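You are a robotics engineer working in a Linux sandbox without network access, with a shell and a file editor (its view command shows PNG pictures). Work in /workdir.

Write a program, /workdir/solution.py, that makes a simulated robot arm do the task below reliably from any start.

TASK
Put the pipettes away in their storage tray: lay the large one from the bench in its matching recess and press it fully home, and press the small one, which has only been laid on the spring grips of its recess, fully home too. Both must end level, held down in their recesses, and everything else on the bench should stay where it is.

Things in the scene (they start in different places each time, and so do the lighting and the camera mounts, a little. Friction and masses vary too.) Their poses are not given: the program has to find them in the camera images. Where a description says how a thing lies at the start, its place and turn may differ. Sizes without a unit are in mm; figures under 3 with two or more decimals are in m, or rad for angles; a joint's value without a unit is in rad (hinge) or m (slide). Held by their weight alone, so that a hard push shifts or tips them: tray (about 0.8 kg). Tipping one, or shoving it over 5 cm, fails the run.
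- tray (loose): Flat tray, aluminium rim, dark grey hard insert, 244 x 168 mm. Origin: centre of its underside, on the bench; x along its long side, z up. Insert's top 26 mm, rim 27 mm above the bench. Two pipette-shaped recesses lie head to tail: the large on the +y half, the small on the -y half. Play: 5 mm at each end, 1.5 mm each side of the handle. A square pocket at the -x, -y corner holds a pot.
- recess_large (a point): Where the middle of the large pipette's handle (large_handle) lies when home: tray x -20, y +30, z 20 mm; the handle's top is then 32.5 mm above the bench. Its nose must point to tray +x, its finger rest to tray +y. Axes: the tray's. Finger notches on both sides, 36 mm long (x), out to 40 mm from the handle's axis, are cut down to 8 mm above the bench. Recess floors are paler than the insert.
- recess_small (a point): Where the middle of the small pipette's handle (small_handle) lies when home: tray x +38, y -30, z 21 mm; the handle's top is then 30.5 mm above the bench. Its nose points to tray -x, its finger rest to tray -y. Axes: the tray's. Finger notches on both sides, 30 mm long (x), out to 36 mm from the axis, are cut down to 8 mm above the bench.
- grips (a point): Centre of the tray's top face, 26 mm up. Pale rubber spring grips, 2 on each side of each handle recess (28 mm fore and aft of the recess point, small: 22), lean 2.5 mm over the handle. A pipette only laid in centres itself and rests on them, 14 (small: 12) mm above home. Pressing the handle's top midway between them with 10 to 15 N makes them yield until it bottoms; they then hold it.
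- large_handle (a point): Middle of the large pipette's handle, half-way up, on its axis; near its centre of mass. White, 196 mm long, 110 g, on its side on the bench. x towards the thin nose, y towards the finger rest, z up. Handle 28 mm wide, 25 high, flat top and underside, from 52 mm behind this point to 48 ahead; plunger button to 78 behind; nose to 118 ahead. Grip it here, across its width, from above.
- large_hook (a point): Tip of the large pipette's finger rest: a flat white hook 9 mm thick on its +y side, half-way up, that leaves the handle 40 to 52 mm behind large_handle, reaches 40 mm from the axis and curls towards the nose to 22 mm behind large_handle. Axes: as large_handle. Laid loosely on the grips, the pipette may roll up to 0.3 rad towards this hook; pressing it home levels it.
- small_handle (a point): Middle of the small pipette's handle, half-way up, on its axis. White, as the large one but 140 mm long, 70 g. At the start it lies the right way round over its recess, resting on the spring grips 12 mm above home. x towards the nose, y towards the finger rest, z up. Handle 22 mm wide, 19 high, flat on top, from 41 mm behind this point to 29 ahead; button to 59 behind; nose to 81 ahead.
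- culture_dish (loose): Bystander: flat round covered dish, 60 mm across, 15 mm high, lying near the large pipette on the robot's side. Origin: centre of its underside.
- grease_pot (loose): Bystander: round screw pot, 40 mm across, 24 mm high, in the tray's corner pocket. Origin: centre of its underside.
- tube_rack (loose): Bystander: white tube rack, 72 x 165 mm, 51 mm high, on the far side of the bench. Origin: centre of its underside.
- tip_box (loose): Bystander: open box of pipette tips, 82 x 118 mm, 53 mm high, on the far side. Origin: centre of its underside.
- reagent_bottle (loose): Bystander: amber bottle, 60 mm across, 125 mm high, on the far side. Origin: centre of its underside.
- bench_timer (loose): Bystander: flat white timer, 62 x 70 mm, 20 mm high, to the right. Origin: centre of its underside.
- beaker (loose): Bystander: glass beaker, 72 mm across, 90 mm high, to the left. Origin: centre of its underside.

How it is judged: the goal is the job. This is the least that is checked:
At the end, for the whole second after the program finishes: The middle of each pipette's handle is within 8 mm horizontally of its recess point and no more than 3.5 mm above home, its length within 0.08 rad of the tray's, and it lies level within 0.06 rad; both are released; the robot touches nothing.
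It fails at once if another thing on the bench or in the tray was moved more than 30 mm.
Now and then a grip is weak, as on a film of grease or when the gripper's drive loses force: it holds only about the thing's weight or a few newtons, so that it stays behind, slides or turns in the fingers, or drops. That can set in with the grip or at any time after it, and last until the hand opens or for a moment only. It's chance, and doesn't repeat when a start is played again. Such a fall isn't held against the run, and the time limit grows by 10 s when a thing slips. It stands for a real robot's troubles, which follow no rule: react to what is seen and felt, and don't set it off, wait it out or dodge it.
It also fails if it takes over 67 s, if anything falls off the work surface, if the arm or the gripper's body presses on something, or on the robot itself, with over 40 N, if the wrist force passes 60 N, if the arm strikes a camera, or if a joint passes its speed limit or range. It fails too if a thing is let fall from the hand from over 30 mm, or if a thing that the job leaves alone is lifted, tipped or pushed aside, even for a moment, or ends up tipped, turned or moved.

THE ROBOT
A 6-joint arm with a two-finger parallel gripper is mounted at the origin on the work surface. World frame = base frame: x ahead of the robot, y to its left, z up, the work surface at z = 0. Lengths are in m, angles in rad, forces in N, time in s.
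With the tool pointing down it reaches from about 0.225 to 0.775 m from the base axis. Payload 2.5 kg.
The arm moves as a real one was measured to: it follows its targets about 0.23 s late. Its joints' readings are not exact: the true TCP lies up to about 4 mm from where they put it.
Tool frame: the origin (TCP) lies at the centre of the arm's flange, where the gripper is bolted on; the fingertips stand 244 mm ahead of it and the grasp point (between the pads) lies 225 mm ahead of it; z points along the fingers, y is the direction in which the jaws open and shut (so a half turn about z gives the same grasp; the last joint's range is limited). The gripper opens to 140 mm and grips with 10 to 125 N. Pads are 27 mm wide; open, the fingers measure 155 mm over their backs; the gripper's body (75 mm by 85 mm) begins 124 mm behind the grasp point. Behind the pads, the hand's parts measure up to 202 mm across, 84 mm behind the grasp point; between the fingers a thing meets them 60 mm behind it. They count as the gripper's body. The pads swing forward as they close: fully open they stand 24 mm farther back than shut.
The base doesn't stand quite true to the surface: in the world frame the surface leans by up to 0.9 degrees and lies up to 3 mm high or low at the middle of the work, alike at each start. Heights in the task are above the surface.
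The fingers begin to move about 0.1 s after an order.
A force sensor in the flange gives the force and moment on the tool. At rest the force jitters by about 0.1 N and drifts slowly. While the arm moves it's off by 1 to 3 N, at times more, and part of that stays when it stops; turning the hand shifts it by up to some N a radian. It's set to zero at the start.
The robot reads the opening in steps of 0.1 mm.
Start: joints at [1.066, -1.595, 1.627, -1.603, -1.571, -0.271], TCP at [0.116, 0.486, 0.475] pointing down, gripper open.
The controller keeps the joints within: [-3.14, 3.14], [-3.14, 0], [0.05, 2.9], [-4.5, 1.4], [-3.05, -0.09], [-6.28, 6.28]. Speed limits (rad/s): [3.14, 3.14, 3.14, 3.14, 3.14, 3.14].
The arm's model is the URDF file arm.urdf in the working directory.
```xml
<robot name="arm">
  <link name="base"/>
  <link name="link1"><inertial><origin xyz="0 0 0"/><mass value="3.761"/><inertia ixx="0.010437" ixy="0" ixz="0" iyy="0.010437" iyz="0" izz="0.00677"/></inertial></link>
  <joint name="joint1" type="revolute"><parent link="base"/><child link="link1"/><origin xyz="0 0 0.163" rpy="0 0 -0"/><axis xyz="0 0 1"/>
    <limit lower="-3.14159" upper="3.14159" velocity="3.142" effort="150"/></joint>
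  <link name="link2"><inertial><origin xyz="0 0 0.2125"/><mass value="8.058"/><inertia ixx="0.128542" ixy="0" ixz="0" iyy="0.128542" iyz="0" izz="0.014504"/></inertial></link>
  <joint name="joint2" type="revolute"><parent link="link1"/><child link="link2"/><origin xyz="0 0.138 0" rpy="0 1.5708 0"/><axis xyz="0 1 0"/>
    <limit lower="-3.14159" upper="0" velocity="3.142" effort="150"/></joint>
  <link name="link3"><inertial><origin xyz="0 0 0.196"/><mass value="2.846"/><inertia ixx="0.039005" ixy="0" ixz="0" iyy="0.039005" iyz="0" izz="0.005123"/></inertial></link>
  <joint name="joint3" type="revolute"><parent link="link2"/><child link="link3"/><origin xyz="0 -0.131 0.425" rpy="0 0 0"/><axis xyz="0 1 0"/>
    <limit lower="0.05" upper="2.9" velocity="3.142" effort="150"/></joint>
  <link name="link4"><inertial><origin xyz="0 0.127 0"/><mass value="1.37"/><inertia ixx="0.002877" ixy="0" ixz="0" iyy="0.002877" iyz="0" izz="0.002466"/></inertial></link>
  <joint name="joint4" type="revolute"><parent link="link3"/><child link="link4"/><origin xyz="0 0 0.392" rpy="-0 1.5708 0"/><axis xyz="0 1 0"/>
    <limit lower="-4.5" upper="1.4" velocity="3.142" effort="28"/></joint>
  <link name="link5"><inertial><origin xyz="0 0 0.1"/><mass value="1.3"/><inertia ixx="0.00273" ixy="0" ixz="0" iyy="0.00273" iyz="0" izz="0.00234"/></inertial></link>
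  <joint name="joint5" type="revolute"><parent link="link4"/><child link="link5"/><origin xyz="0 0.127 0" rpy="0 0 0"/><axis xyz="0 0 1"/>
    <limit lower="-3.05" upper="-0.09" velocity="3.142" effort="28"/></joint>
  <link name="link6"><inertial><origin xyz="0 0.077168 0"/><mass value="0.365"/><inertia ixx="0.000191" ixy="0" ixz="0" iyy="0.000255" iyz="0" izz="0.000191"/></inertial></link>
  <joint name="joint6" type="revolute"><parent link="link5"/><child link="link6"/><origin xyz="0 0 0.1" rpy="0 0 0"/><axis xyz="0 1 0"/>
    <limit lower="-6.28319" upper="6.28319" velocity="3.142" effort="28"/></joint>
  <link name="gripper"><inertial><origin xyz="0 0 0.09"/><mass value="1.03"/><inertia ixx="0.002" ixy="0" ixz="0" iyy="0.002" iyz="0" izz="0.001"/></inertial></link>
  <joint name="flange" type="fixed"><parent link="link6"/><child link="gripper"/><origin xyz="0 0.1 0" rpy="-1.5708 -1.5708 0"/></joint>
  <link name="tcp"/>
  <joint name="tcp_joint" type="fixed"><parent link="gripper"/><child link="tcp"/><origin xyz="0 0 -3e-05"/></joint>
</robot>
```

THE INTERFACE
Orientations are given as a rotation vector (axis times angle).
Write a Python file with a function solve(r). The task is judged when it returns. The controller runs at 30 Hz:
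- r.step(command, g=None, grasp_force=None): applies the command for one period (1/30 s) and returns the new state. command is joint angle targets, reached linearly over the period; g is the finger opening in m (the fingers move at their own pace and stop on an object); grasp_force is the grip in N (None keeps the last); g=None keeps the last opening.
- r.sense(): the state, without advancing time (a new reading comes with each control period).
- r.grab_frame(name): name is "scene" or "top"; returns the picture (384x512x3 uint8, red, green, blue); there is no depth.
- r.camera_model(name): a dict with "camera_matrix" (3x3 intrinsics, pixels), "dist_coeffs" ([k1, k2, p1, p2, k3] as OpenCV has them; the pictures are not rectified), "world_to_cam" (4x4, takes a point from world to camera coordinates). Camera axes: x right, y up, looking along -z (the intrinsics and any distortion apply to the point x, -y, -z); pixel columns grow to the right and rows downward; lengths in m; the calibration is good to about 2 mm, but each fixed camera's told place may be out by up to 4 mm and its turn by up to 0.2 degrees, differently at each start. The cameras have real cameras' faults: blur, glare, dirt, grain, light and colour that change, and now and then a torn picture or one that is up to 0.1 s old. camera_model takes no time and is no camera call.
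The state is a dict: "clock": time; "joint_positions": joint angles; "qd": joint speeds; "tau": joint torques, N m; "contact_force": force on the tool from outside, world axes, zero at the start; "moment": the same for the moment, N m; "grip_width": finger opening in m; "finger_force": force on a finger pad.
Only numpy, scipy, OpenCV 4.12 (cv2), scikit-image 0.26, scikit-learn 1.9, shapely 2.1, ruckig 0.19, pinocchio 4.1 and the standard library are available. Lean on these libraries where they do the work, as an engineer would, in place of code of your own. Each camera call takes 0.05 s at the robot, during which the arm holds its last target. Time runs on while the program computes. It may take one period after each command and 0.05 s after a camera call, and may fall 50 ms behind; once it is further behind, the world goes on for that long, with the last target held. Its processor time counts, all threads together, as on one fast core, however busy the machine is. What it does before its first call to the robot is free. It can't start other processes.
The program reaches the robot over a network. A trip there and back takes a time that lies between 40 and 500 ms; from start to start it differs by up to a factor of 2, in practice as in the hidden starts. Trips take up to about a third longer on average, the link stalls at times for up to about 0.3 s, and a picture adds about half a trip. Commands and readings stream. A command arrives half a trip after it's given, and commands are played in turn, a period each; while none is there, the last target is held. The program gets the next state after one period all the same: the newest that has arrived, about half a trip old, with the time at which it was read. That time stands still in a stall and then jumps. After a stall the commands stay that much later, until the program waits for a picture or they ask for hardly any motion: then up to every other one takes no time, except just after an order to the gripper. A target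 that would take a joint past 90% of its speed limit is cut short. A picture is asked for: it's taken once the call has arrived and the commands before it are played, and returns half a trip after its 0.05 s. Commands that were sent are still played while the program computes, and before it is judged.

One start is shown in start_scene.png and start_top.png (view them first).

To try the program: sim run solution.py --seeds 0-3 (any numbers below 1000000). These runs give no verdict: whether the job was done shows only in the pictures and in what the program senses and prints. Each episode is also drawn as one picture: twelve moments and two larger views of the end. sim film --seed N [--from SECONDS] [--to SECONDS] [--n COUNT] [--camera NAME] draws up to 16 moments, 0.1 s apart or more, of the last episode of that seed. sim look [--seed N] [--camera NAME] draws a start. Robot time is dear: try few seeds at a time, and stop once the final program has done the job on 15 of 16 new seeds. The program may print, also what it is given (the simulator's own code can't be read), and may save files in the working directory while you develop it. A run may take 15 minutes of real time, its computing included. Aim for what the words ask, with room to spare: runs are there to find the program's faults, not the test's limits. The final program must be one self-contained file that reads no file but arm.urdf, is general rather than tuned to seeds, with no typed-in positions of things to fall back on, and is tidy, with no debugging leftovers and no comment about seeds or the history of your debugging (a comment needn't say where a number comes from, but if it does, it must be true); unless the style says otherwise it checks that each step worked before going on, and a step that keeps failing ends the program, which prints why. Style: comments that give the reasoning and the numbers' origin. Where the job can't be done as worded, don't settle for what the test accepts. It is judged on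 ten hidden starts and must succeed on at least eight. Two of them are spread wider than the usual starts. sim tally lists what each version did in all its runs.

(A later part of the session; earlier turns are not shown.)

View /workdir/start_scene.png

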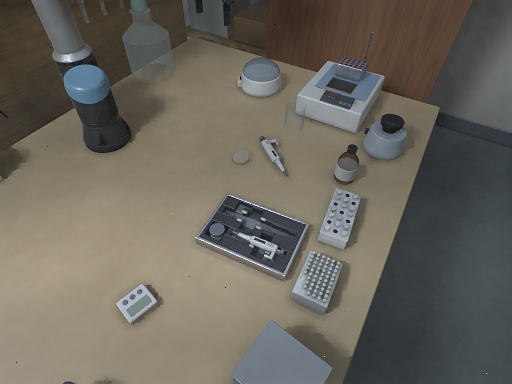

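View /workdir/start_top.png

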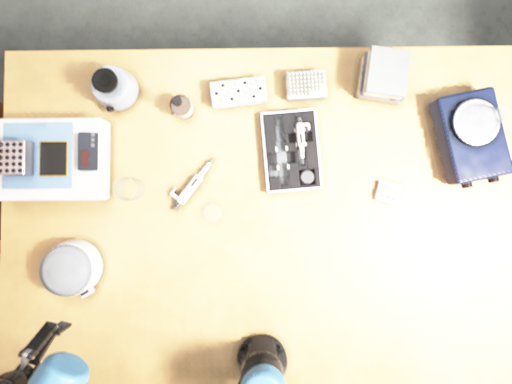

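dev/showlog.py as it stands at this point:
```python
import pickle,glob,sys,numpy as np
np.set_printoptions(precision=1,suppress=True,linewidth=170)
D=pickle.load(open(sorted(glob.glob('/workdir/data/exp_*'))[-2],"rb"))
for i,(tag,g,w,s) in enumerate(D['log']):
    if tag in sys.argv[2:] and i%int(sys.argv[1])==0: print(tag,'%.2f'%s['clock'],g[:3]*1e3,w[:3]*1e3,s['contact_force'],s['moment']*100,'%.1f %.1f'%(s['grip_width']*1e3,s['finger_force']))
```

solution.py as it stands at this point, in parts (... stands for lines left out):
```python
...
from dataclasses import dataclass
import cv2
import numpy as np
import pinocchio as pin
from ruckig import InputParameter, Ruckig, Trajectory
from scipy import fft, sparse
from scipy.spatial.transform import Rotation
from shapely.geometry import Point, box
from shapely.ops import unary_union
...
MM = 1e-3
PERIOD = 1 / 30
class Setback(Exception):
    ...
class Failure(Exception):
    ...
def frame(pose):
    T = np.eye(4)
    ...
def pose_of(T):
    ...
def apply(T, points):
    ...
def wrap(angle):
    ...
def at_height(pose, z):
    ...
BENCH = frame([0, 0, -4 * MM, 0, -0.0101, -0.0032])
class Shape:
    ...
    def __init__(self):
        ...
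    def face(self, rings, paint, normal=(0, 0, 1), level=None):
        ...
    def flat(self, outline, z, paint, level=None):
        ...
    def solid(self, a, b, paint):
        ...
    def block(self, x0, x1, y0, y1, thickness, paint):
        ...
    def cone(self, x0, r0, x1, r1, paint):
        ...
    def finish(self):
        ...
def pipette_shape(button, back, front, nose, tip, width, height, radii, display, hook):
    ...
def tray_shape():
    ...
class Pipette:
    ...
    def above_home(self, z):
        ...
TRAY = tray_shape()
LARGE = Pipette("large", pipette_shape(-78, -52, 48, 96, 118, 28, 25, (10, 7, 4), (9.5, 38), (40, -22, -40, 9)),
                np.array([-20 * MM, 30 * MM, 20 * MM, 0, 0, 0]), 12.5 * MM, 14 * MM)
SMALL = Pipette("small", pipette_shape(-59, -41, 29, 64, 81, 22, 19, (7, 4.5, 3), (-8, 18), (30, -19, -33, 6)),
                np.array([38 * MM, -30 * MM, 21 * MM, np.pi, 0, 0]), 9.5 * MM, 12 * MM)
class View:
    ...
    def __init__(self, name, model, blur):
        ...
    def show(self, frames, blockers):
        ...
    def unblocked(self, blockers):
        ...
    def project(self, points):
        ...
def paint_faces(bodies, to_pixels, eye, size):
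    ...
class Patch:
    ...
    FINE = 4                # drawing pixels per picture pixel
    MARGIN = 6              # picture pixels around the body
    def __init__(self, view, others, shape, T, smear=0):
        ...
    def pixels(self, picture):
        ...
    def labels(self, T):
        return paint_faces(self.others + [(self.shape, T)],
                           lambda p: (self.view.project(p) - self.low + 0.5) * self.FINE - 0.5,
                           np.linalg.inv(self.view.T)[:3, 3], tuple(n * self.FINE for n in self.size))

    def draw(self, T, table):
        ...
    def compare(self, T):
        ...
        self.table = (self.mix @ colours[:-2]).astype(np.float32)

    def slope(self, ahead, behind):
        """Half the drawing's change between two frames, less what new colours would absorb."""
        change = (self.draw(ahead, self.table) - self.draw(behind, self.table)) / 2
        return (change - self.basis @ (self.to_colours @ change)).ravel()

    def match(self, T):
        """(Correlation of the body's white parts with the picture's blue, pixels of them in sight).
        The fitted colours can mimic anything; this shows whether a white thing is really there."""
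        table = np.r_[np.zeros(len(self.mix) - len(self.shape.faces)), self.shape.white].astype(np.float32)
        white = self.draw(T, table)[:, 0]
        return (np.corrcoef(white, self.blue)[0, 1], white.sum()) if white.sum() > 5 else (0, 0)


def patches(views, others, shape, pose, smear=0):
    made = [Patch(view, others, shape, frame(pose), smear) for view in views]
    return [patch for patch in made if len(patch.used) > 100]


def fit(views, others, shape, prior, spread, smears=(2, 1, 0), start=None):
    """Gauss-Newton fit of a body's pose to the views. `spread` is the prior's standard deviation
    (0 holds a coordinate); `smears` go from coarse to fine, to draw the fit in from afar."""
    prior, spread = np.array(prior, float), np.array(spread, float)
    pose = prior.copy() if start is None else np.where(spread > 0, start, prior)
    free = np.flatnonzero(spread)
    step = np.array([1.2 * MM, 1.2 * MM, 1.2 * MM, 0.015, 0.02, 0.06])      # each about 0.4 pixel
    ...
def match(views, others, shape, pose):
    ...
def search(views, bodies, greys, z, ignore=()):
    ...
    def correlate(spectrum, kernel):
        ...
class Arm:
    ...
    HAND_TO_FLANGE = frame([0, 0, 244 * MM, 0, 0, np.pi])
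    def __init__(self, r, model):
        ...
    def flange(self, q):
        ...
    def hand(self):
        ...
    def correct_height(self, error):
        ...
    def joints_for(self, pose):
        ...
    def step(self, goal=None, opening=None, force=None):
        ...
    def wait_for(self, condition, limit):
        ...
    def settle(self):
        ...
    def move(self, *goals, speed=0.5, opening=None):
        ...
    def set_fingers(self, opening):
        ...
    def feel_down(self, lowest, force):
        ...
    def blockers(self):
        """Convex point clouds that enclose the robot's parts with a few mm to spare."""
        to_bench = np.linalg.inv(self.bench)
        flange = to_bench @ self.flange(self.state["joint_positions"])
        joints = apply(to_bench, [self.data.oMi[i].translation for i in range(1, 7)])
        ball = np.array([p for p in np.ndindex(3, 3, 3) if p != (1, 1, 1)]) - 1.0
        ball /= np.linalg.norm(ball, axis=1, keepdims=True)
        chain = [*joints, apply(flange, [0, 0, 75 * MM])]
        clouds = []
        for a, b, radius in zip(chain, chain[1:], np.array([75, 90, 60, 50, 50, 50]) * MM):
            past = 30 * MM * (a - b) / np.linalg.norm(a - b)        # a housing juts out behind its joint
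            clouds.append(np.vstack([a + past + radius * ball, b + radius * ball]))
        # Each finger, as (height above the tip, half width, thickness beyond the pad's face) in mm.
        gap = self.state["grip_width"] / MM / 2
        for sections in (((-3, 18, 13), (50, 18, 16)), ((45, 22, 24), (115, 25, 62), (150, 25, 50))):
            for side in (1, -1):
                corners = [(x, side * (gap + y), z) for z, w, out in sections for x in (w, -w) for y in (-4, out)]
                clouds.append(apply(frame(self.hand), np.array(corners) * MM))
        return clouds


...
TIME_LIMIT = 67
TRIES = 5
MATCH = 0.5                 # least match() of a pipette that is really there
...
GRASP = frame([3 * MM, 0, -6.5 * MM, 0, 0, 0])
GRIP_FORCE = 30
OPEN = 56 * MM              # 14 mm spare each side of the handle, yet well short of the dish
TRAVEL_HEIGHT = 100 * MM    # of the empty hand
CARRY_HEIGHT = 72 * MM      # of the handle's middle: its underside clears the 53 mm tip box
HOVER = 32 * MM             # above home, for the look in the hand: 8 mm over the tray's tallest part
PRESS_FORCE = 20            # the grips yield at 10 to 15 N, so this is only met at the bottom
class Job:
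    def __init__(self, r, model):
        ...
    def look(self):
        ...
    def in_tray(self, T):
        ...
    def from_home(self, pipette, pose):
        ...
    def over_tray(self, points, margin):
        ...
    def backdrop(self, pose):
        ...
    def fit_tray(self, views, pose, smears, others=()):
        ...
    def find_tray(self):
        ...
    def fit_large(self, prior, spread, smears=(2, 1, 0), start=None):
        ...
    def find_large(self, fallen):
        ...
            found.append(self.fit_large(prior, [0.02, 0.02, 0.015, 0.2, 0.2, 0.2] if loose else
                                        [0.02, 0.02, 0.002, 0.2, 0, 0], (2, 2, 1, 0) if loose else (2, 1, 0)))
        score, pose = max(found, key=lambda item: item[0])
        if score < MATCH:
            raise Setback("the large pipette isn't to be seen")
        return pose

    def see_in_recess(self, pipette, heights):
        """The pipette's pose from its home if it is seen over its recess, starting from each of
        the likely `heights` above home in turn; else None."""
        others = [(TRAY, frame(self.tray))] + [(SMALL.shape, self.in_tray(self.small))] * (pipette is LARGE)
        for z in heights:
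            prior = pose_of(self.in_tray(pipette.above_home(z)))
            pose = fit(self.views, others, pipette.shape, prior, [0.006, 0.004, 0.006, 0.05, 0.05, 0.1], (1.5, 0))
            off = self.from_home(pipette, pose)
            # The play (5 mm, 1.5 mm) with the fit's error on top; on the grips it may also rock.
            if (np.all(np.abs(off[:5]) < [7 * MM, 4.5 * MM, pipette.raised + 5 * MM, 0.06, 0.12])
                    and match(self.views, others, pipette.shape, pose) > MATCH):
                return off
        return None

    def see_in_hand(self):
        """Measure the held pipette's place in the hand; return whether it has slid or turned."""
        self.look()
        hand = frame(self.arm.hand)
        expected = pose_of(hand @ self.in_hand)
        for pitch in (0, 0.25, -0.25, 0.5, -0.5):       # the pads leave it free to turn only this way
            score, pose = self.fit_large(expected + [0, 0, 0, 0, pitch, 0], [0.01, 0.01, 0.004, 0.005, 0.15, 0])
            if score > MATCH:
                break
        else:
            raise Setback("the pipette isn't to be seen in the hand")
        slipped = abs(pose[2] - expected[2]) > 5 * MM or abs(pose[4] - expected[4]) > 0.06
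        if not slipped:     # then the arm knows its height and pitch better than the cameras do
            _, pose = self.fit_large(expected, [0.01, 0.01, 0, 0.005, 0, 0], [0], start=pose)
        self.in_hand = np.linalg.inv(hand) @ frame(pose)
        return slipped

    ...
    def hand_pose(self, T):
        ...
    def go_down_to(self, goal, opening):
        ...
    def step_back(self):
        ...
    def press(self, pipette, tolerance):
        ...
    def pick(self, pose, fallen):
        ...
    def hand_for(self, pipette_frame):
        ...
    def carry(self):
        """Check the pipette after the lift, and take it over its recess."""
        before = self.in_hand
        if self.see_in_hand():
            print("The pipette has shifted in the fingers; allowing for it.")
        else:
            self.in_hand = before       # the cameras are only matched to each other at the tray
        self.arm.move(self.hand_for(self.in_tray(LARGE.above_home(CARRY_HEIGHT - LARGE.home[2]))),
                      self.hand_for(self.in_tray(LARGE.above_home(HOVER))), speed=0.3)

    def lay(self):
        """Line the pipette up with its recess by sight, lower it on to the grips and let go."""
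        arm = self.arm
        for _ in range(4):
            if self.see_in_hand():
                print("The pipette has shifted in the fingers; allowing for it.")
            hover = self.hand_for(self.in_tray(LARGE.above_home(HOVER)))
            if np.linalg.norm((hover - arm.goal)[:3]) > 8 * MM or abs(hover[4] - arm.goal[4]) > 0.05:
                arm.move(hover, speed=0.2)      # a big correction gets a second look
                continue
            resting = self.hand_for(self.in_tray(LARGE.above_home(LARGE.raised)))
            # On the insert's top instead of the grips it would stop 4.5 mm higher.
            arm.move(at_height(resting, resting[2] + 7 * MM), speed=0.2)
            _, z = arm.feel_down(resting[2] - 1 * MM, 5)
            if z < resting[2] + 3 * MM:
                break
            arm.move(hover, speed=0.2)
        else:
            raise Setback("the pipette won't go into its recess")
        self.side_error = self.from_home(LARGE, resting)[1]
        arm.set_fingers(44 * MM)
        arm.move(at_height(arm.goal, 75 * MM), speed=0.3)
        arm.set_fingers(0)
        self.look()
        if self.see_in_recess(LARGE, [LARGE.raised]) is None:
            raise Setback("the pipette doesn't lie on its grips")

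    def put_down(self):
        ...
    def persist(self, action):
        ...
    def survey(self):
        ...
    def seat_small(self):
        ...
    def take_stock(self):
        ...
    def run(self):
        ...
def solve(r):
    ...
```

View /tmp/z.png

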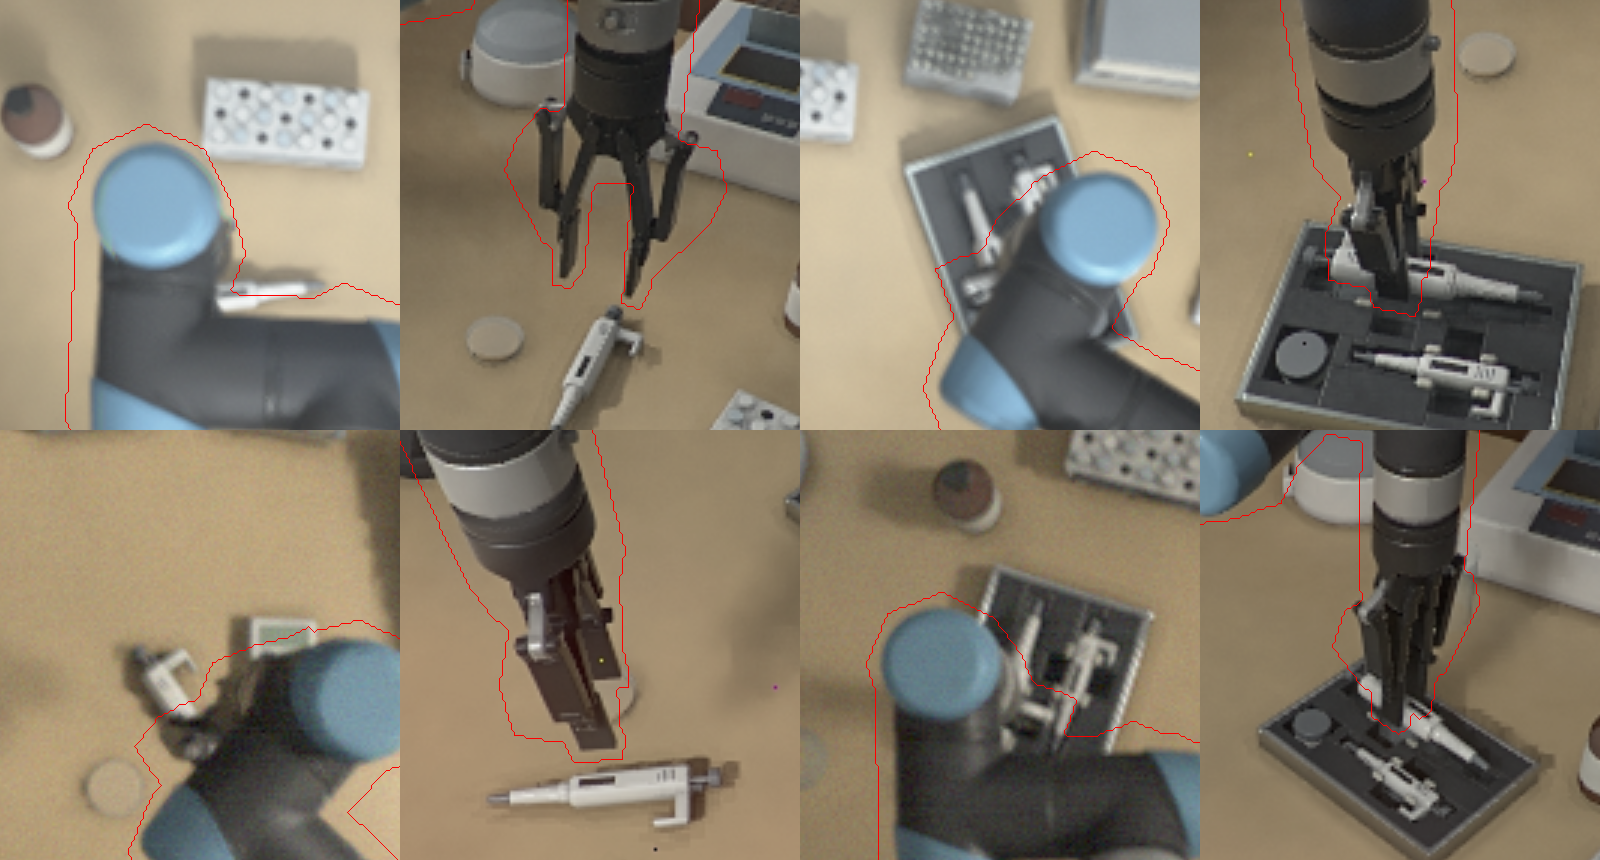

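```bash
cd /workdir; python - <<'E'
s=open('solution.py').read()
a=s.index("    def match(self, T):"); b=s.index("def patches(")
s=s[:a]+'''    def match(self, T):
        """(Correlation of the body's white parts with the picture's blue, pixels of them in sight).
        The fitted colours can mimic anything; this shows whether a white thing is really there."""
        lit = self.shape.white * (0.3 + 0.7 * np.clip(self.shape.normals @ T[2, :3], 0, 1))      # from above
        white = self.draw(T, np.float32(np.r_[np.zeros(len(self.mix) - len(lit)), lit]))[:, 0]
        if white.sum() < 5:
            return 0, 0
        blue = self.blue
        if self.others:     # what the tray and the small pipette would look like by themselves doesn't count
            self.compare(T)
            blue = blue - self.draw(None, self.table)[:, 2]
        return np.corrcoef(white, blue)[0, 1], white.sum()


'''+s[b:]
s=s.replace("paint_faces(self.others + [(self.shape, T)],","paint_faces(self.others + [(self.shape, T)] * (T is not None),")
s=s.replace("((45, 22, 24), (115, 25, 62), (150, 25, 50))","((45, 22, 24), (110, 24, 42), (150, 24, 58))")
s=s.replace("abs(pose[4] - expected[4]) > 0.06","abs(pose[4] - expected[4]) > 0.1")
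open('solution.py','w').write(s)
E
cat > dev/tail.py <<'E'

# ---- dev instrumentation
import pickle,time,os
np.set_printoptions(precision=1,suppress=True,linewidth=170)
_solve=solve
def solve(r):
    D={'cam':{n:r.camera_model(n) for n in('top','scene')},'looks':[],'log':[]}; G={'tag':''}
    def hook(cls,name,after=None):
        f=getattr(cls,name)
        def g(self,*a,**k):
            if cls is Job: G['J']=self
            old=G['tag']
            if name in('press','pick','carry','lay','put_down','step_back'): G['tag']=name
            out=f(self,*a,**k)
            if after: after(self,out,*a,**k)
            return out
        setattr(cls,name,g)
    def P(*a): print('%5.1f'%G['J'].arm.state['clock'],*a)
    hook(Arm,'step',lambda s,o,*a,**k:D['log'].append((G['tag'],s.goal.copy(),s.hand,s.state)))
    hook(View,'show',lambda s,o,fr,b:D['looks'].append((s.name,fr,b,s.T.copy(),G['J'].tray,G['J'].arm.state,G['J'].arm.goal.copy())))
    hook(Job,'look'); hook(Job,'step_back'); hook(Job,'put_down',lambda s,o:P('put down'))
    hook(Job,'survey',lambda s,o:P('tray',s.tray[[0,1,3]]*1e3,'large',o[:4]*1e3))
    hook(Job,'press',lambda s,o,p,t:P('press',p.name,'%.1f'%(o*1e3)))
    hook(Job,'pick',lambda s,o,*a,**k:P('picked w %.1f f %.1f'%(s.arm.state['grip_width']*1e3,s.arm.state['finger_force'])))
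    hook(Job,'carry'); hook(Job,'lay',lambda s,o:P('laid side %.1f'%(s.side_error*1e3)))
    hook(Job,'fit_large',lambda s,o,pr,*a,**k:P('   fit %.2f'%o[0],(o[1]-pr)*1e3))
    hook(Job,'see_in_hand',lambda s,o:P(' in hand',pose_of(s.in_hand)*1e3,o,'w %.1f f %.1f'%(s.arm.state['grip_width']*1e3,s.arm.state['finger_force'])))
    hook(Job,'see_in_recess',lambda s,o,p,h:P(' recess',p.name,None if o is None else o*1e3,'m %.2f'%G['m']))
    hook(Arm,'feel_down',lambda s,o,lo,f:P(' feel',o[0],'%.1f over lowest'%((o[1]-lo)*1e3)) if f!=20 else 0)
    global match
    m0=match
    def match(*a): G['m']=m0(*a); return G['m']
    FAULT(G,r)
    try: _solve(r)
    finally:
        t=G['J'].tray; pickle.dump(D,open('data/run_%d_%d_%d.pkl'%(time.time(),t[0]*1e3,t[1]*1e3),'wb'))
def FAULT(G,r): pass
E
cd dev; OMP_NUM_THREADS=1 python offline.py | grep -E "match|hover|laid" | cut -c1-170; cd ..; cat solution.py dev/tail.py > dev/dbg.py; time sim run dev/dbg.py --seeds 3-6
```

```text
tray [ 606.4 -214.     0.    58.5    0.     0. ] L [  590.5   101.8     9.8 -1926.      0.      0. ] d [ 2.4 -3.5  1.7] match 0.76 t 1.35 small [  1.3  -0.4  11.7  -2.6 -
tray [ 569.   127.4    0.  -286.9    0.     0. ] L [  489.1  -262.8     9.4 -2527.1     0.      0. ] d [ 3.  -3.4 -5.1] match 0.65 t 1.33 small [-0.1 -1.6  9.5 -3.9  2.8 
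tray [ 602.9 -229.7    0.   313.7    0.     0. ] L [  595.4    97.2    11.4 -1472.9     0.      0. ] d [ 0.6 -3.3 -0.2] match 0.65 t 1.28 small [ 1.4  0.  10.8 -1.1  3.6 
tray [ 482.6  228.4    0.  -342.1    0.     0. ] L [ 460.6  -40.    11.3 -851.8    0.     0. ] d [ 0.2 -2.8 11.6] match 0.71 t 1.10 small [ -1.5  -0.8  10.9   8.6 -15.7  
tray [ 571.9  226.8    0.  -297.1    0.     0. ] L [  657.9   -63.6    10.8 -1704.2     0.      0. ] d [  0.6  -4.2 -11.7] match 0.76 t 1.06 small [-0.1 -2.  10.7 -1.3  1
tray [ 595.7 -192.4    0.  -150.8    0.     0. ] L [  440.7   267.1    11.2 -2007.7     0.      0. ] d [ 1.5 -1.3  9.4] match 0.73 t 1.10 small [ -1.3   0.   12.7  -7.6 -
tray [ 603.  -229.6    0.   314.4    0.     0. ] L [  595.5    96.6    12.2 -1468.7     0.      0. ] d [ 0.2 -2.4  5.9] match 0.64 t 1.24 small [ 1.5  0.  10.8 -0.2 -7.3 
hover [ 0.   0.9 26.9 -0.   0.   0. ] 0.9022853878904651 [-3.   2.8 26.9 -0.3 19.6  0. ] 0.9030082830838975 [-3.2  2.6 26.9  0.   0.   0. ]
laid [-0.1  0.6 10.8 -0.   0.   0. ] 0.8803019765251101 [-2.7  1.4 14.1  0.3 37.8  0. ] 0.8729405509344481 [-3.   1.9 10.8 -1.5  0.   0. ]
tray [ 569.1  127.3    0.  -285.7    0.     0. ] L [  489.4  -262.6     9.5 -2528.      0.      0. ] d [ 3.4 -3.7 -3.3] match 0.64 t 1.38 small [ 0.  -1.6  9.5 -5.6  2.1 
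hover [-0.7  0.7 28.3 -0.   0.   0. ] 0.8524475602872669 [ 1.4 -1.2 30.7 -0.5 69.2  0. ] 0.824119031568366 [ 1.5 -1.2 28.3 -2.5  0.   0. ]
laid [-0.8  1.1 10.9 -0.   0.   0. ] 0.8224768304804566 [ 1.1 -0.1 13.  -1.6 47.3  0. ] 0.8095265740248466 [ 1.5 -0.7 10.9 -3.   0.   0. ]
seed 3: ran (53.13 s, 2.42 s of it while the program computed)
  peaks (forces smoothed over 0.04 s; joint_speed as a share of its limit): {'wrist_N': 23.95, 'joint_speed': 0.54}
  printed:
      0.0    fit 0.76 [  0.5   1.8  -2.7 -40.1   0.    0. ]
      0.0 tray [ 606.3 -214.1   60. ] large [  590.5   101.8     9.8 -1925. ]
     12.2 press small -0.4
    Setback at 17 s: the pipette slipped out of the fingers.
     19.1  recess large None m 0.10
     19.1    fit 0.77 [  0.2   1.8  -2.3 -48.4   0.    0. ]
     19.1    fit 0.23 [ -0.5   3.9  -0.  -22.3   0.    0. ]
     27.3  feel False 0.4 over lowest
     28.9 picked w 26.1 f 26.7
     29.4    fit 0.85 [ 0.6 -2.6 -0.6 -0.3 -3.8  0. ]
     29.4    fit 0.85 [ 0.5 -2.7  0.  -0.8  0.   0. ]
     29.4  in hand [-0.6  1.4  7.  -0.8  0.  -0. ] False w 26.1 f 26.7
     34.3    fit 0.74 [-6.1 -3.3  2.9 -1.  41.9  0. ]
     34.3    fit 0.76 [-6.7 -3.6  0.  -1.7  0.   0. ]
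     34.3  in hand [-9.9 -3.2  7.  -1.7 -0.   0. ] False w 26.1 f 26.7
     38.5  feel False 0.3 over lowest
     40.0  recess large [ -0.1   0.3  13.6 -24.4   5.7  -9. ] m 0.80
     40.0 laid side 3.2
     48.1 press large 0.0
     50.4  recess large [ -0.6  -0.4   0.1  -1.9  -2.3 -68.2] m 0.84
     50.4  recess small [  0.6   0.1   0.3 -18.4   5.1  63.6] m 0.88
    Both pipettes are home.
seed 4: ran (37.16 s, 1.28 s of it while the program computed)
  peaks (forces smoothed over 0.04 s; joint_speed as a share of its limit): {'wrist_N': 22.73, 'joint_speed': 0.42}
  printed:
      0.0    fit 0.75 [  0.1   0.1  -1.2 -29.5   0.    0. ]
      0.0 tray [ 571.8  226.8 -297.5] large [  658.1   -63.9    11.3 -1705. ]
     10.7 press small -0.5
     15.2 picked w 26.0 f 29.6
     15.7    fit 0.77 [ -5.8  -0.1  -1.   -1.2 -48.2   0. ]
     15.7    fit 0.77 [-6.1  0.6  0.  -2.4  0.   0. ]
     15.7  in hand [-2.8 -6.1  6.5 -2.4  0.   0. ] False w 26.0 f 29.6
     19.8    fit 0.78 [-6.6  0.4 -0.3 -1.4 43.2  0. ]
     19.8    fit 0.75 [-5.  -0.9  0.  -2.7  0.   0. ]
     19.8  in hand [-7.5 -2.3  6.5 -2.7  0.   0. ] False w 26.0 f 29.6
     23.6  feel False 0.4 over lowest
     25.1  recess large [ -1.    1.3  12.6 -12.3   2.4  -7. ] m 0.83
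     25.1 laid side 2.3
     32.4 press large 0.1
     34.7  recess large [  -1.3    0.4    0.2   -0.9   29.9 -118.2] m 0.85
     34.7  recess small [-0.8 -1.2 -0.7 -4.4  4.8 37.2] m 0.90
    Both pipettes are home.
seed 5: ran (41.38 s, 1.75 s of it while the program computed)
  peaks (forces smoothed over 0.04 s; joint_speed as a share of its limit): {'wrist_N': 22.76, 'joint_speed': 0.56}
  printed:
      0.0    fit 0.73 [  2.9  -1.2  -0.9 -21.4   0.    0. ]
      0.0 tray [ 595.8 -192.4 -150.7] large [  440.9   266.8    11.6 -2011. ]
     12.1 press small -0.4
     17.2 picked w 25.8 f 29.8
     17.7    fit 0.70 [  1.6   0.9   0.   -0.1 -12.3   0. ]
     17.7    fit 0.70 [ 1.4  0.6  0.  -0.4  0.   0. ]
     17.7  in hand [-4.1  1.   6.5 -0.4  0.  -0. ] False w 25.8 f 29.8
     22.6    fit 0.72 [-6.8  0.7  0.6 -0.5 35.6  0. ]
     22.6    fit 0.73 [-8.  -0.2  0.  -1.1  0.   0. ]
     22.6  in hand [-10.9  -1.4   6.5  -1.1  -0.    0. ] False w 25.8 f 29.8
     26.6  feel True 0.6 over lowest
     28.2  recess large [ -0.7   0.5  14.5 -15.2  20.3  10.8] m 0.80
     28.2 laid side 1.4
     36.2 press large 0.1
     38.6  recess large [ -0.9  -0.6   1.2  -2.6  -1.2 -49.7] m 0.88
     38.6  recess small [ -2.3  -0.1   1.2 -12.1   3.1  24. ] m 0.88
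    Both pipettes are home.
seed 6: ran (35.84 s, 1.35 s of it while the program computed)
  peaks (forces smoothed over 0.04 s; joint_speed as a share of its limit): {'wrist_N': 26.28, 'joint_speed': 0.34}
  printed:
      0.0    fit 0.71 [ -3.3   1.4  -0.7 -23.8   0.    0. ]
      0.0 tray [418.9 185.  -86.7] large [  514.7   -82.6    11.8 -1594.6]
      9.8 press small -0.4
     14.4 picked w 26.0 f 29.6
     14.9    fit 0.85 [ -1.6   0.6  -0.3  -0.9 -35.1   0. ]
     14.9    fit 0.86 [-1.9  0.1  0.  -3.2  0.   0. ]
     14.9  in hand [-3.1 -1.9  6.5 -3.2  0.   0. ] False w 26.0 f 29.6
     19.2    fit 0.84 [-4.  -1.9  0.4 -0.7 27.8  0. ]
     19.2    fit 0.84 [-3.8 -2.3  0.  -2.8  0.   0. ]
     19.2  in hand [-6.6 -2.6  6.5 -2.8  0.   0. ] False w 26.0 f 29.6
     23.1  feel False 0.3 over lowest
     24.6  recess large [ -0.4   0.1  12.2  -5.5   1.  -54.8] m 0.89
     24.6 laid side 2.6
     31.6 press large 0.1
     33.6  recess large [  0.2  -0.1   0.3   3.5  12.  -57.8] m 0.90
     33.6  recess small [  0.   -0.2   0.5   2.7 -21.5  35.6] m 0.91
    Both pipettes are home.
seed 3 drawn, picture: /workdir/pics/film_14_3.png
seed 4 drawn, picture: /workdir/pics/film_14_4.png
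seed 5 drawn, picture: /workdir/pics/film_14_5.png
seed 6 drawn, picture: /workdir/pics/film_14_6.png
4 run

real	1m57.597s
user	0m0.034s
sys	0m0.008s
```

View /workdir/pics/film_14_3.png

```bash
cd /workdir; ls data | tail -4; cat > dev/showlog.py <<'E'
import pickle,glob,sys,numpy as np
np.set_printoptions(precision=1,suppress=True,linewidth=170)
D=pickle.load(open(sorted(glob.glob('/workdir/data/run_*'+sys.argv[1]+'*'))[-1],'rb'))
for i,(tag,g,w,s) in enumerate(D['log']):
    if float(sys.argv[3])<=s['clock']<=float(sys.argv[4]) and i%int(sys.argv[2])==0: print(tag,'%.2f'%s['clock'],'%.1f'%(g[2]*1e3),w[:3]*1e3,s['contact_force'],s['moment']*100,'%.1f %.1f'%(s['grip_width']*1e3,s['finger_force']))
E
python dev/showlog.py _606_ 8 4 17.5;python dev/showlog.py _606_ 8 34 48.5
```

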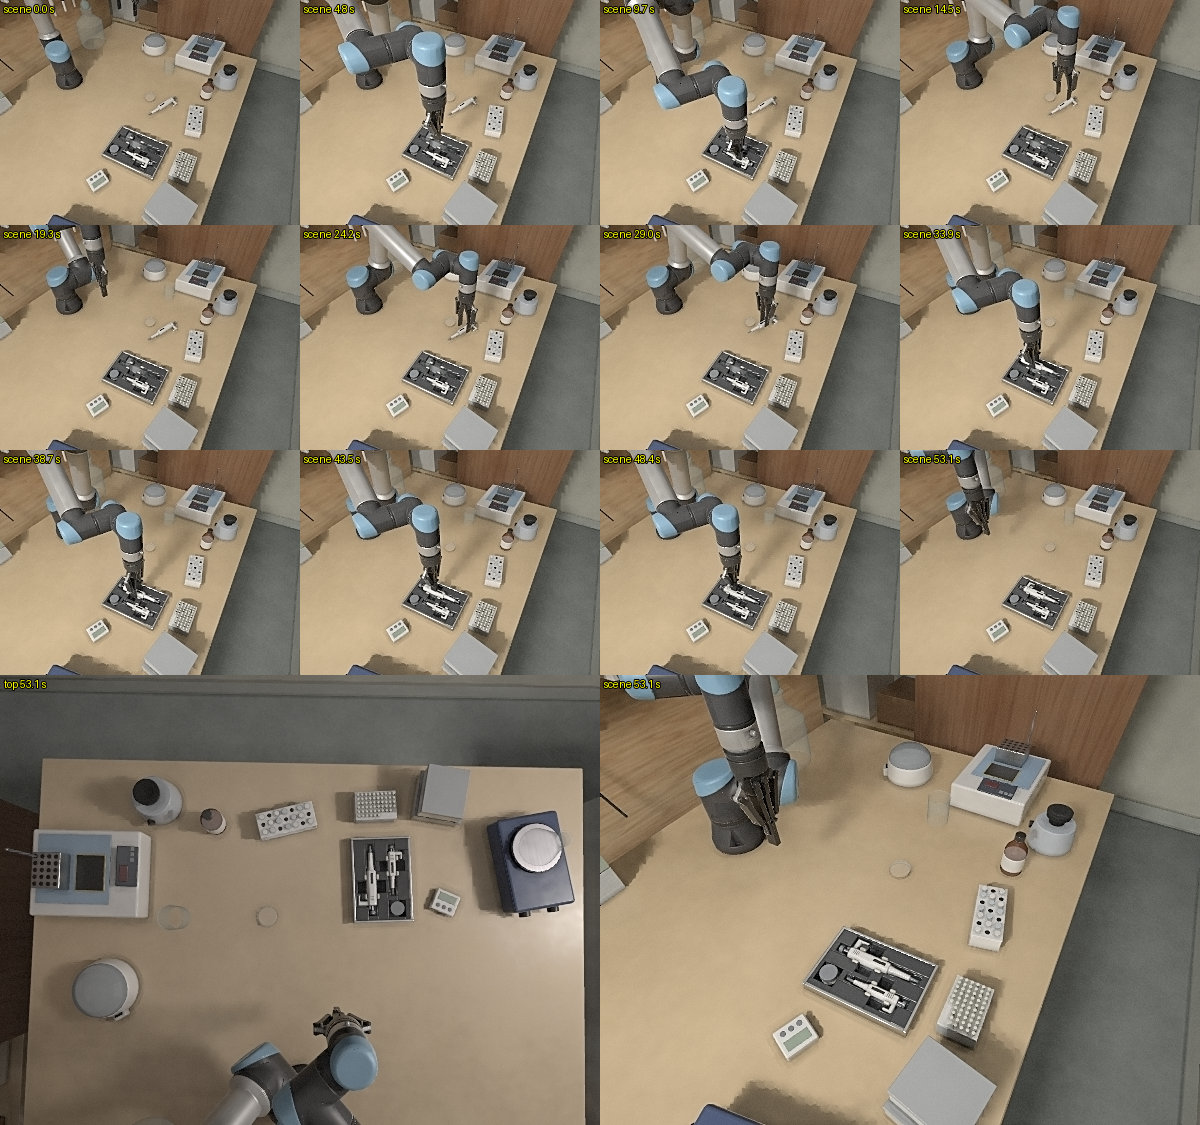

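```text
start_1799216528390059735.pkl
start_1799216528499026967.pkl
start_1799216534117579704.pkl
start_1799216534497224366.pkl
press 4.03 160.4 [450.1  35.7 177.1] [ 1.2 -2.  -0.2] [-1.8  2.   0.9] 0.0 0.0
press 4.28 147.9 [518.  -59.1 165.5] [ 1.6 -0.8  0. ] [-0.6  3.5 -0.9] 0.0 0.0
press 4.54 140.0 [ 584.8 -152.6  153.8] [-0.5  0.3 -0.4] [-10.3  -4.6  -1.3] 0.0 0.0
press 4.81 98.0 [ 631.6 -220.2  142.6] [ 0.5 -1.6 -1.2] [-18.8  -8.7  -0.4] 0.0 0.0
press 5.08 51.0 [ 644.8 -239.5  110.3] [ 1.9 -2.9  0.7] [-5.1 -0.6 -1.8] 0.0 0.0
press 5.36 49.5 [ 646.  -241.6   61.6] [ 0.9 -1.3 -0.2] [-2.1  0.1 -1.4] 0.0 0.0
press 5.62 49.5 [ 646.  -241.7   50.9] [ 0.5 -1.4 -0.3] [-2.8  1.9 -0.4] 0.0 0.0
press 5.89 49.5 [ 646.  -241.7   49.6] [ 0.3 -1.2  0. ] [-2.8  0.9 -1.2] 0.0 0.0
press 6.15 48.1 [ 646.  -241.7   49.5] [ 0.3 -1.3 -0. ] [-1.7  1.  -2.8] 0.0 0.0
press 6.42 47.0 [ 646.  -241.7   48.4] [ 0.3 -1.5  0.1] [-3.8  1.7 -1.2] 0.0 0.0
press 6.68 45.9 [ 646.  -241.7   47.3] [-0.1 -1.   0.4] [-2.5  0.2 -1.7] 0.0 0.0
press 6.95 44.6 [ 646.  -241.7   46.1] [-0.1 -1.2 -0. ] [-2.2  1.7 -1.2] 0.0 0.0
press 7.21 43.5 [ 646.  -241.7   45. ] [ 0.2 -1.3  0.2] [-1.9  1.4 -0.8] 0.0 0.0
press 7.48 42.4 [ 646.  -241.7   43.8] [-0.1 -1.6 -0.1] [-3.2  1.6 -1.9] 0.0 0.0
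press 7.73 41.3 [ 646.  -241.7   42.9] [ 0.4 -1.7  0.3] [-2.7  2.3 -1.3] 0.0 0.0
press 8.03 40.1 [ 646.1 -241.8   41.6] [ 0.  -1.1  1.4] [ 5.2  5.2 -1.9] 0.0 0.4
press 8.28 39.0 [ 646.1 -241.7   40.5] [-0.2 -0.7  1.7] [18.3  1.5 -1.2] 0.0 0.8
press 8.56 38.1 [ 646.2 -241.7   39.5] [ 0.3 -0.9  1.9] [18.1  4.5 -1.7] 0.0 1.1
press 8.82 37.1 [ 646.2 -241.7   38.5] [-0.4 -0.5  2.5] [25.8  5.1 -0.8] 0.0 1.3
press 9.09 36.0 [ 646.2 -241.7   37.5] [ 0.1 -0.5  2.9] [25.8  2.  -1.4] 0.0 1.5
press 9.34 35.0 [ 646.2 -241.7   36.5] [-0.3 -1.   2.1] [12.8 -0.8  0.4] 0.0 1.1
press 9.61 34.1 [ 646.2 -241.7   35.5] [ 0.1 -1.1  1.4] [14.6 -4.6 -1.7] 0.0 0.6
press 9.88 32.9 [ 646.1 -241.7   34.4] [ 0.3 -1.2  0.8] [12.2 -2.  -1.1] 0.0 0.2
press 10.15 31.7 [ 646.  -241.8   33.2] [ 0.2 -1.5 -0. ] [-1.2 -0.4 -1.3] -0.0 0.0
press 10.42 30.5 [ 646.  -241.8   32. ] [-0.3 -1.7 -0. ] [-2.3  1.1 -1.2] -0.0 0.0
press 10.68 29.4 [ 646.  -241.7   30.8] [-0.  -1.5 -0.2] [-2.   1.5  0.1] -0.0 0.0
press 10.95 28.6 [ 646.2 -241.9   30.3] [-3.9  0.3 10. ] [ 49.6 128.   -0.1] 0.0 5.1
press 11.21 28.3 [ 646.4 -242.1   30.2] [-5.1  0.9 16.2] [ 79.6 182.6  -1.5] 0.0 8.1
press 11.47 28.0 [ 646.5 -242.1   30.1] [-6.2  1.3 19.1] [ 90.4 205.9  -0.5] 0.0 9.7
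press 11.75 32.5 [ 646.6 -242.2   30.1] [-6.8  1.2 21.1] [ 98.9 223.4  -1.3] 0.0 10.8
press 12.01 48.7 [ 646.  -241.7   32. ] [ 0.4 -1.5 -1.3] [-1.6  2.7 -1.3] 0.0 0.0
pick 12.29 53.1 [ 646.1 -241.8   45.4] [-0.  -1.2 -0. ] [-2.   2.7 -1.5] 0.0 0.0
pick 12.56 91.7 [ 645.9 -241.7   53.1] [ 1.  -1.4 -1.3] [-2.4  2.  -1. ] 47.4 0.0
pick 12.82 100.0 [ 646.3 -241.6   81.8] [-0.2 -1.9 -0.7] [-5.2  0.4 -1.1] 55.9 0.0
pick 13.08 100.0 [ 644.  -228.7   97.6] [ 0.1 -3.1  0. ] [-12.1   1.1  -0.9] 55.9 0.0
pick 13.34 100.0 [ 637.3 -186.1   99.8] [-0.7 -3.1  2.6] [-6.7  2.5 -2.9] 55.9 0.0
pick 13.62 100.0 [ 627.5 -125.2  100.1] [-0.7 -4.2 -2.2] [-2.7  1.4 -2.4] 55.9 0.0
pick 13.88 100.0 [617.4 -64.1 100.1] [-1.6 -4.4  0.1] [-3.5  3.3 -1.7] 55.9 0.0
pick 14.15 100.0 [607.3  -2.8 100.1] [-3.2 -3.   0.4] [-3.9  3.3 -0.5] 55.9 0.0
pick 14.42 97.2 [597.4  55.7 100.1] [-1.5 -0.9  0.3] [ 4.2  4.7 -0.3] 55.9 0.0
pick 14.68 44.9 [591.3  90.4  96.9] [-2.2 -1.9  0.8] [ 6.9  5.4 -0.2] 55.9 0.0
pick 14.93 6.4 [590.5  97.9  61.2] [-2.9 -2.1  0.9] [-0.3  4.4  0.7] 55.9 0.0
pick 15.22 6.0 [589.6  98.9  15.6] [-2.4 -1.8 -0.5] [-2.3  3.8  0.5] 55.9 0.0
pick 15.47 6.0 [589.5  99.    7.5] [-1.6 -1.6 -0.3] [-2.4  3.5 -0.2] 55.9 0.0
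pick 15.75 6.0 [589.5  99.    6.1] [-1.3 -1.7  0.1] [-3.5  4.7 -0.7] 55.9 0.0
pick 16.01 6.0 [589.7  99.    6.3] [-1.4 -2.  -0.9] [-6.  -1.1  0.7] 26.0 29.4
pick 16.28 6.0 [589.6  99.    6.1] [-1.3 -1.7  0.2] [ 0.3 -2.7 -0.4] 27.5 4.8
pick 16.55 18.8 [589.5  99.    6.2] [-1.4 -1.8 -0.6] [-3.7 -2.5  0.1] 27.6 3.4
pick 16.82 53.0 [589.4  99.   16.5] [-1.8 -1.7 -1.4] [-2.3  0.1 -1.5] 26.6 1.0
step_back 17.11 71.4 [589.8  99.   47.9] [-0.9 -1.5  0.7] [-2.   3.8 -0.8] 0.0 0.0
step_back 17.38 100.2 [589.5  99.   68.3] [-1.7 -2.4 -1.5] [-1.4  4.  -0.9] 0.0 0.0
lay 34.15 45.0 [ 587.7 -184.9   45.8] [ 0.3 -1.6 -1.2] [-3.6 -1.1 -1.6] 26.1 26.7
lay 35.57 44.0 [ 587.7 -184.9   44.9] [ 0.7 -1.2 -1. ] [-1.9  1.1  0.7] 26.1 26.7
lay 35.83 34.6 [ 588.4 -184.6   43.8] [ 0.4 -1.3 -0.4] [-4.9  2.9 -1.2] 26.1 26.7
lay 36.11 34.0 [ 592.8 -182.2   36.5] [ 0.4 -1.2 -1.3] [-0.7 -0.9 -1.4] 26.1 26.7
lay 36.37 34.0 [ 594.2 -181.4   34.2] [-0.1 -1.3 -1.1] [-2.6  1.5 -0.8] 26.1 26.7
lay 36.64 33.0 [ 594.4 -181.3   33.9] [-0.3 -1.3 -0.8] [-1.7 -0.2 -0.9] 26.1 26.7
lay 36.88 31.7 [ 594.4 -181.3   33.2] [-0.  -1.7 -0.9] [-2.4  0.9 -2.6] 26.1 26.7
lay 37.17 31.0 [ 594.4 -181.3   31.9] [ 0.5 -1.3 -1.1] [-2.3  0.1 -1.4] 26.1 26.7
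lay 37.42 29.8 [ 594.4 -181.3   31.3] [ 0.2 -1.3 -0.6] [-3.  -0.  -0.6] 26.1 26.7
lay 37.70 28.5 [ 594.4 -181.3   30. ] [ 0.6 -1.7 -1.2] [-2.6  0.3 -1.5] 26.1 26.7
lay 37.97 27.2 [ 594.4 -181.3   28.7] [ 0.  -1.4 -1. ] [-3.6  1.1 -1. ] 26.1 26.7
lay 38.23 25.9 [ 594.4 -181.4   27.4] [-0.5 -1.8 -0.4] [-4.8 26.9 -2.5] 26.1 27.2
lay 38.50 25.5 [ 594.3 -181.5   26.2] [-2.9 -1.5  4.3] [  0.  105.3  -0.5] 26.2 27.5
lay 38.77 25.5 [ 594.5 -181.4   25.7] [ 0.1 -1.5  0.2] [-2.2  0.7 -1.3] 43.6 0.0
lay 39.04 39.2 [ 594.5 -181.4   25.6] [ 0.1 -1.7  0.1] [-2.  -0.1 -1.1] 44.0 0.0
lay 39.30 71.7 [ 594.4 -181.4   36.7] [ 0.4 -1.1 -1.4] [-2.2  2.3 -1. ] 44.0 0.0
lay 39.58 75.0 [ 594.8 -181.5   64.9] [ 0.4 -1.2 -0.1] [-2.3  1.6 -1.6] 44.0 0.0
lay 39.83 75.0 [ 594.6 -181.4   73.7] [-0.1 -1.4 -0.8] [-1.9  2.9 -1. ] 5.0 0.0
press 41.27 75.0 [ 594.5 -181.4   75. ] [ 0.1 -1.7 -0.7] [-2.3  2.4 -2.3] 0.0 0.0
press 41.53 73.5 [ 593.3 -181.5   75. ] [-0.  -0.8 -0.8] [-1.9  0.3 -1.2] 0.0 0.0
press 41.80 53.5 [ 586.9 -181.9   73.6] [ 0.9 -1.9  0.4] [-1.1  3.8 -1.2] 0.0 0.0
press 42.07 50.5 [ 584.9 -182.    59.1] [ 0.4 -2.   0.2] [-1.5  1.2 -0.2] 0.0 0.0
press 42.34 50.5 [ 584.6 -181.9   51.5] [ 0.1 -1.2 -0.1] [-1.7  0.4 -2.5] 0.0 0.0
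press 42.62 50.5 [ 584.6 -182.    50.6] [ 0.3 -1.   0.3] [-0.5 -0.3 -0.2] 0.0 0.0
press 42.88 48.9 [ 584.6 -182.    50.4] [ 0.5 -1.1  0.1] [-1.   0.4 -1.2] 0.0 0.0
press 43.12 47.8 [ 584.6 -181.9   49.3] [ 0.5 -1.1  0.1] [-1.8  1.5 -1.2] 0.0 0.0
press 43.41 46.7 [ 584.6 -182.    48.1] [ 0.1 -1.9  0.3] [-3.1  1.  -1.7] 0.0 0.0
press 43.68 45.4 [ 584.6 -182.    46.9] [-0.  -1.6 -0. ] [-1.9  1.3 -0.9] 0.0 0.0
press 43.94 44.3 [ 584.6 -182.    45.7] [ 0.3 -1.3  0. ] [-1.  -0.  -0.7] 0.0 0.0
press 44.22 43.1 [ 584.6 -182.    44.5] [-0.6 -1.4  0.9] [-4.4 23.7 -1.2] 0.0 0.4
press 44.46 42.0 [ 584.6 -182.1   43.6] [-0.5 -1.7  1.8] [-12.8  25.3   0.3] 0.0 0.7
press 44.75 40.9 [ 584.7 -182.2   42.5] [ 0.  -2.2  2.4] [-29.8  12.8  -1.7] 0.0 1.1
press 45.01 39.9 [ 584.7 -182.1   41.5] [-0.1 -2.   2.7] [-25.2   5.3  -0.7] 0.0 1.1
press 45.27 39.0 [ 584.8 -182.1   40.5] [ 0.5 -2.1  1.8] [-27.2  -1.   -0.3] 0.0 1.0
press 45.54 38.0 [ 584.7 -182.1   39.5] [ 0.2 -2.5  1.9] [-32.    1.   -1.1] 0.0 0.8
press 45.81 36.7 [ 584.6 -182.    38.2] [ 0.6 -1.2  1. ] [-4.6 -1.2 -1.1] 0.0 0.4
press 46.08 35.6 [ 584.6 -182.    37.1] [ 0.  -1.2  0.1] [-1.9  2.6 -1.3] 0.0 0.0
press 46.35 34.5 [ 584.6 -182.    35.9] [ 0.  -1.3  0.1] [-2.7 -0.1 -1.2] 0.0 0.0
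press 46.61 33.4 [ 584.6 -182.    34.8] [ 0.6 -1.5  0.1] [-1.5  0.8 -0.1] 0.0 0.0
press 46.87 32.3 [ 584.6 -182.    33.7] [ 0.6 -1.3  0.2] [-2.2  1.6 -0.2] 0.0 0.0
press 47.13 31.1 [ 584.6 -182.    32.8] [-2.3 -0.3  6.9] [35.5 90.5 -0.4] 0.0 3.4
press 47.41 30.8 [ 585.  -182.2   32.6] [-5.4  1.1 17.7] [ 77.4 189.6  -2.7] 0.0 8.9
press 47.68 33.3 [ 585.2 -182.4   32.5] [-6.6  1.3 22.7] [ 98.6 228.6  -1.2] 0.0 11.3
press 47.94 47.6 [ 584.7 -182.    33.1] [ 0.4 -1.  -0.5] [-0.9  3.7 -1. ] 0.0 0.0
step_back 48.21 51.8 [ 584.7 -182.    43.6] [ 1.1 -1.  -0.1] [-1.4  2.  -1.4] 0.0 0.0
step_back 48.48 87.5 [ 584.5 -181.9   51.8] [ 1.  -0.8 -1.2] [-2.3  0.3 -0.5] 0.0 0.0
```

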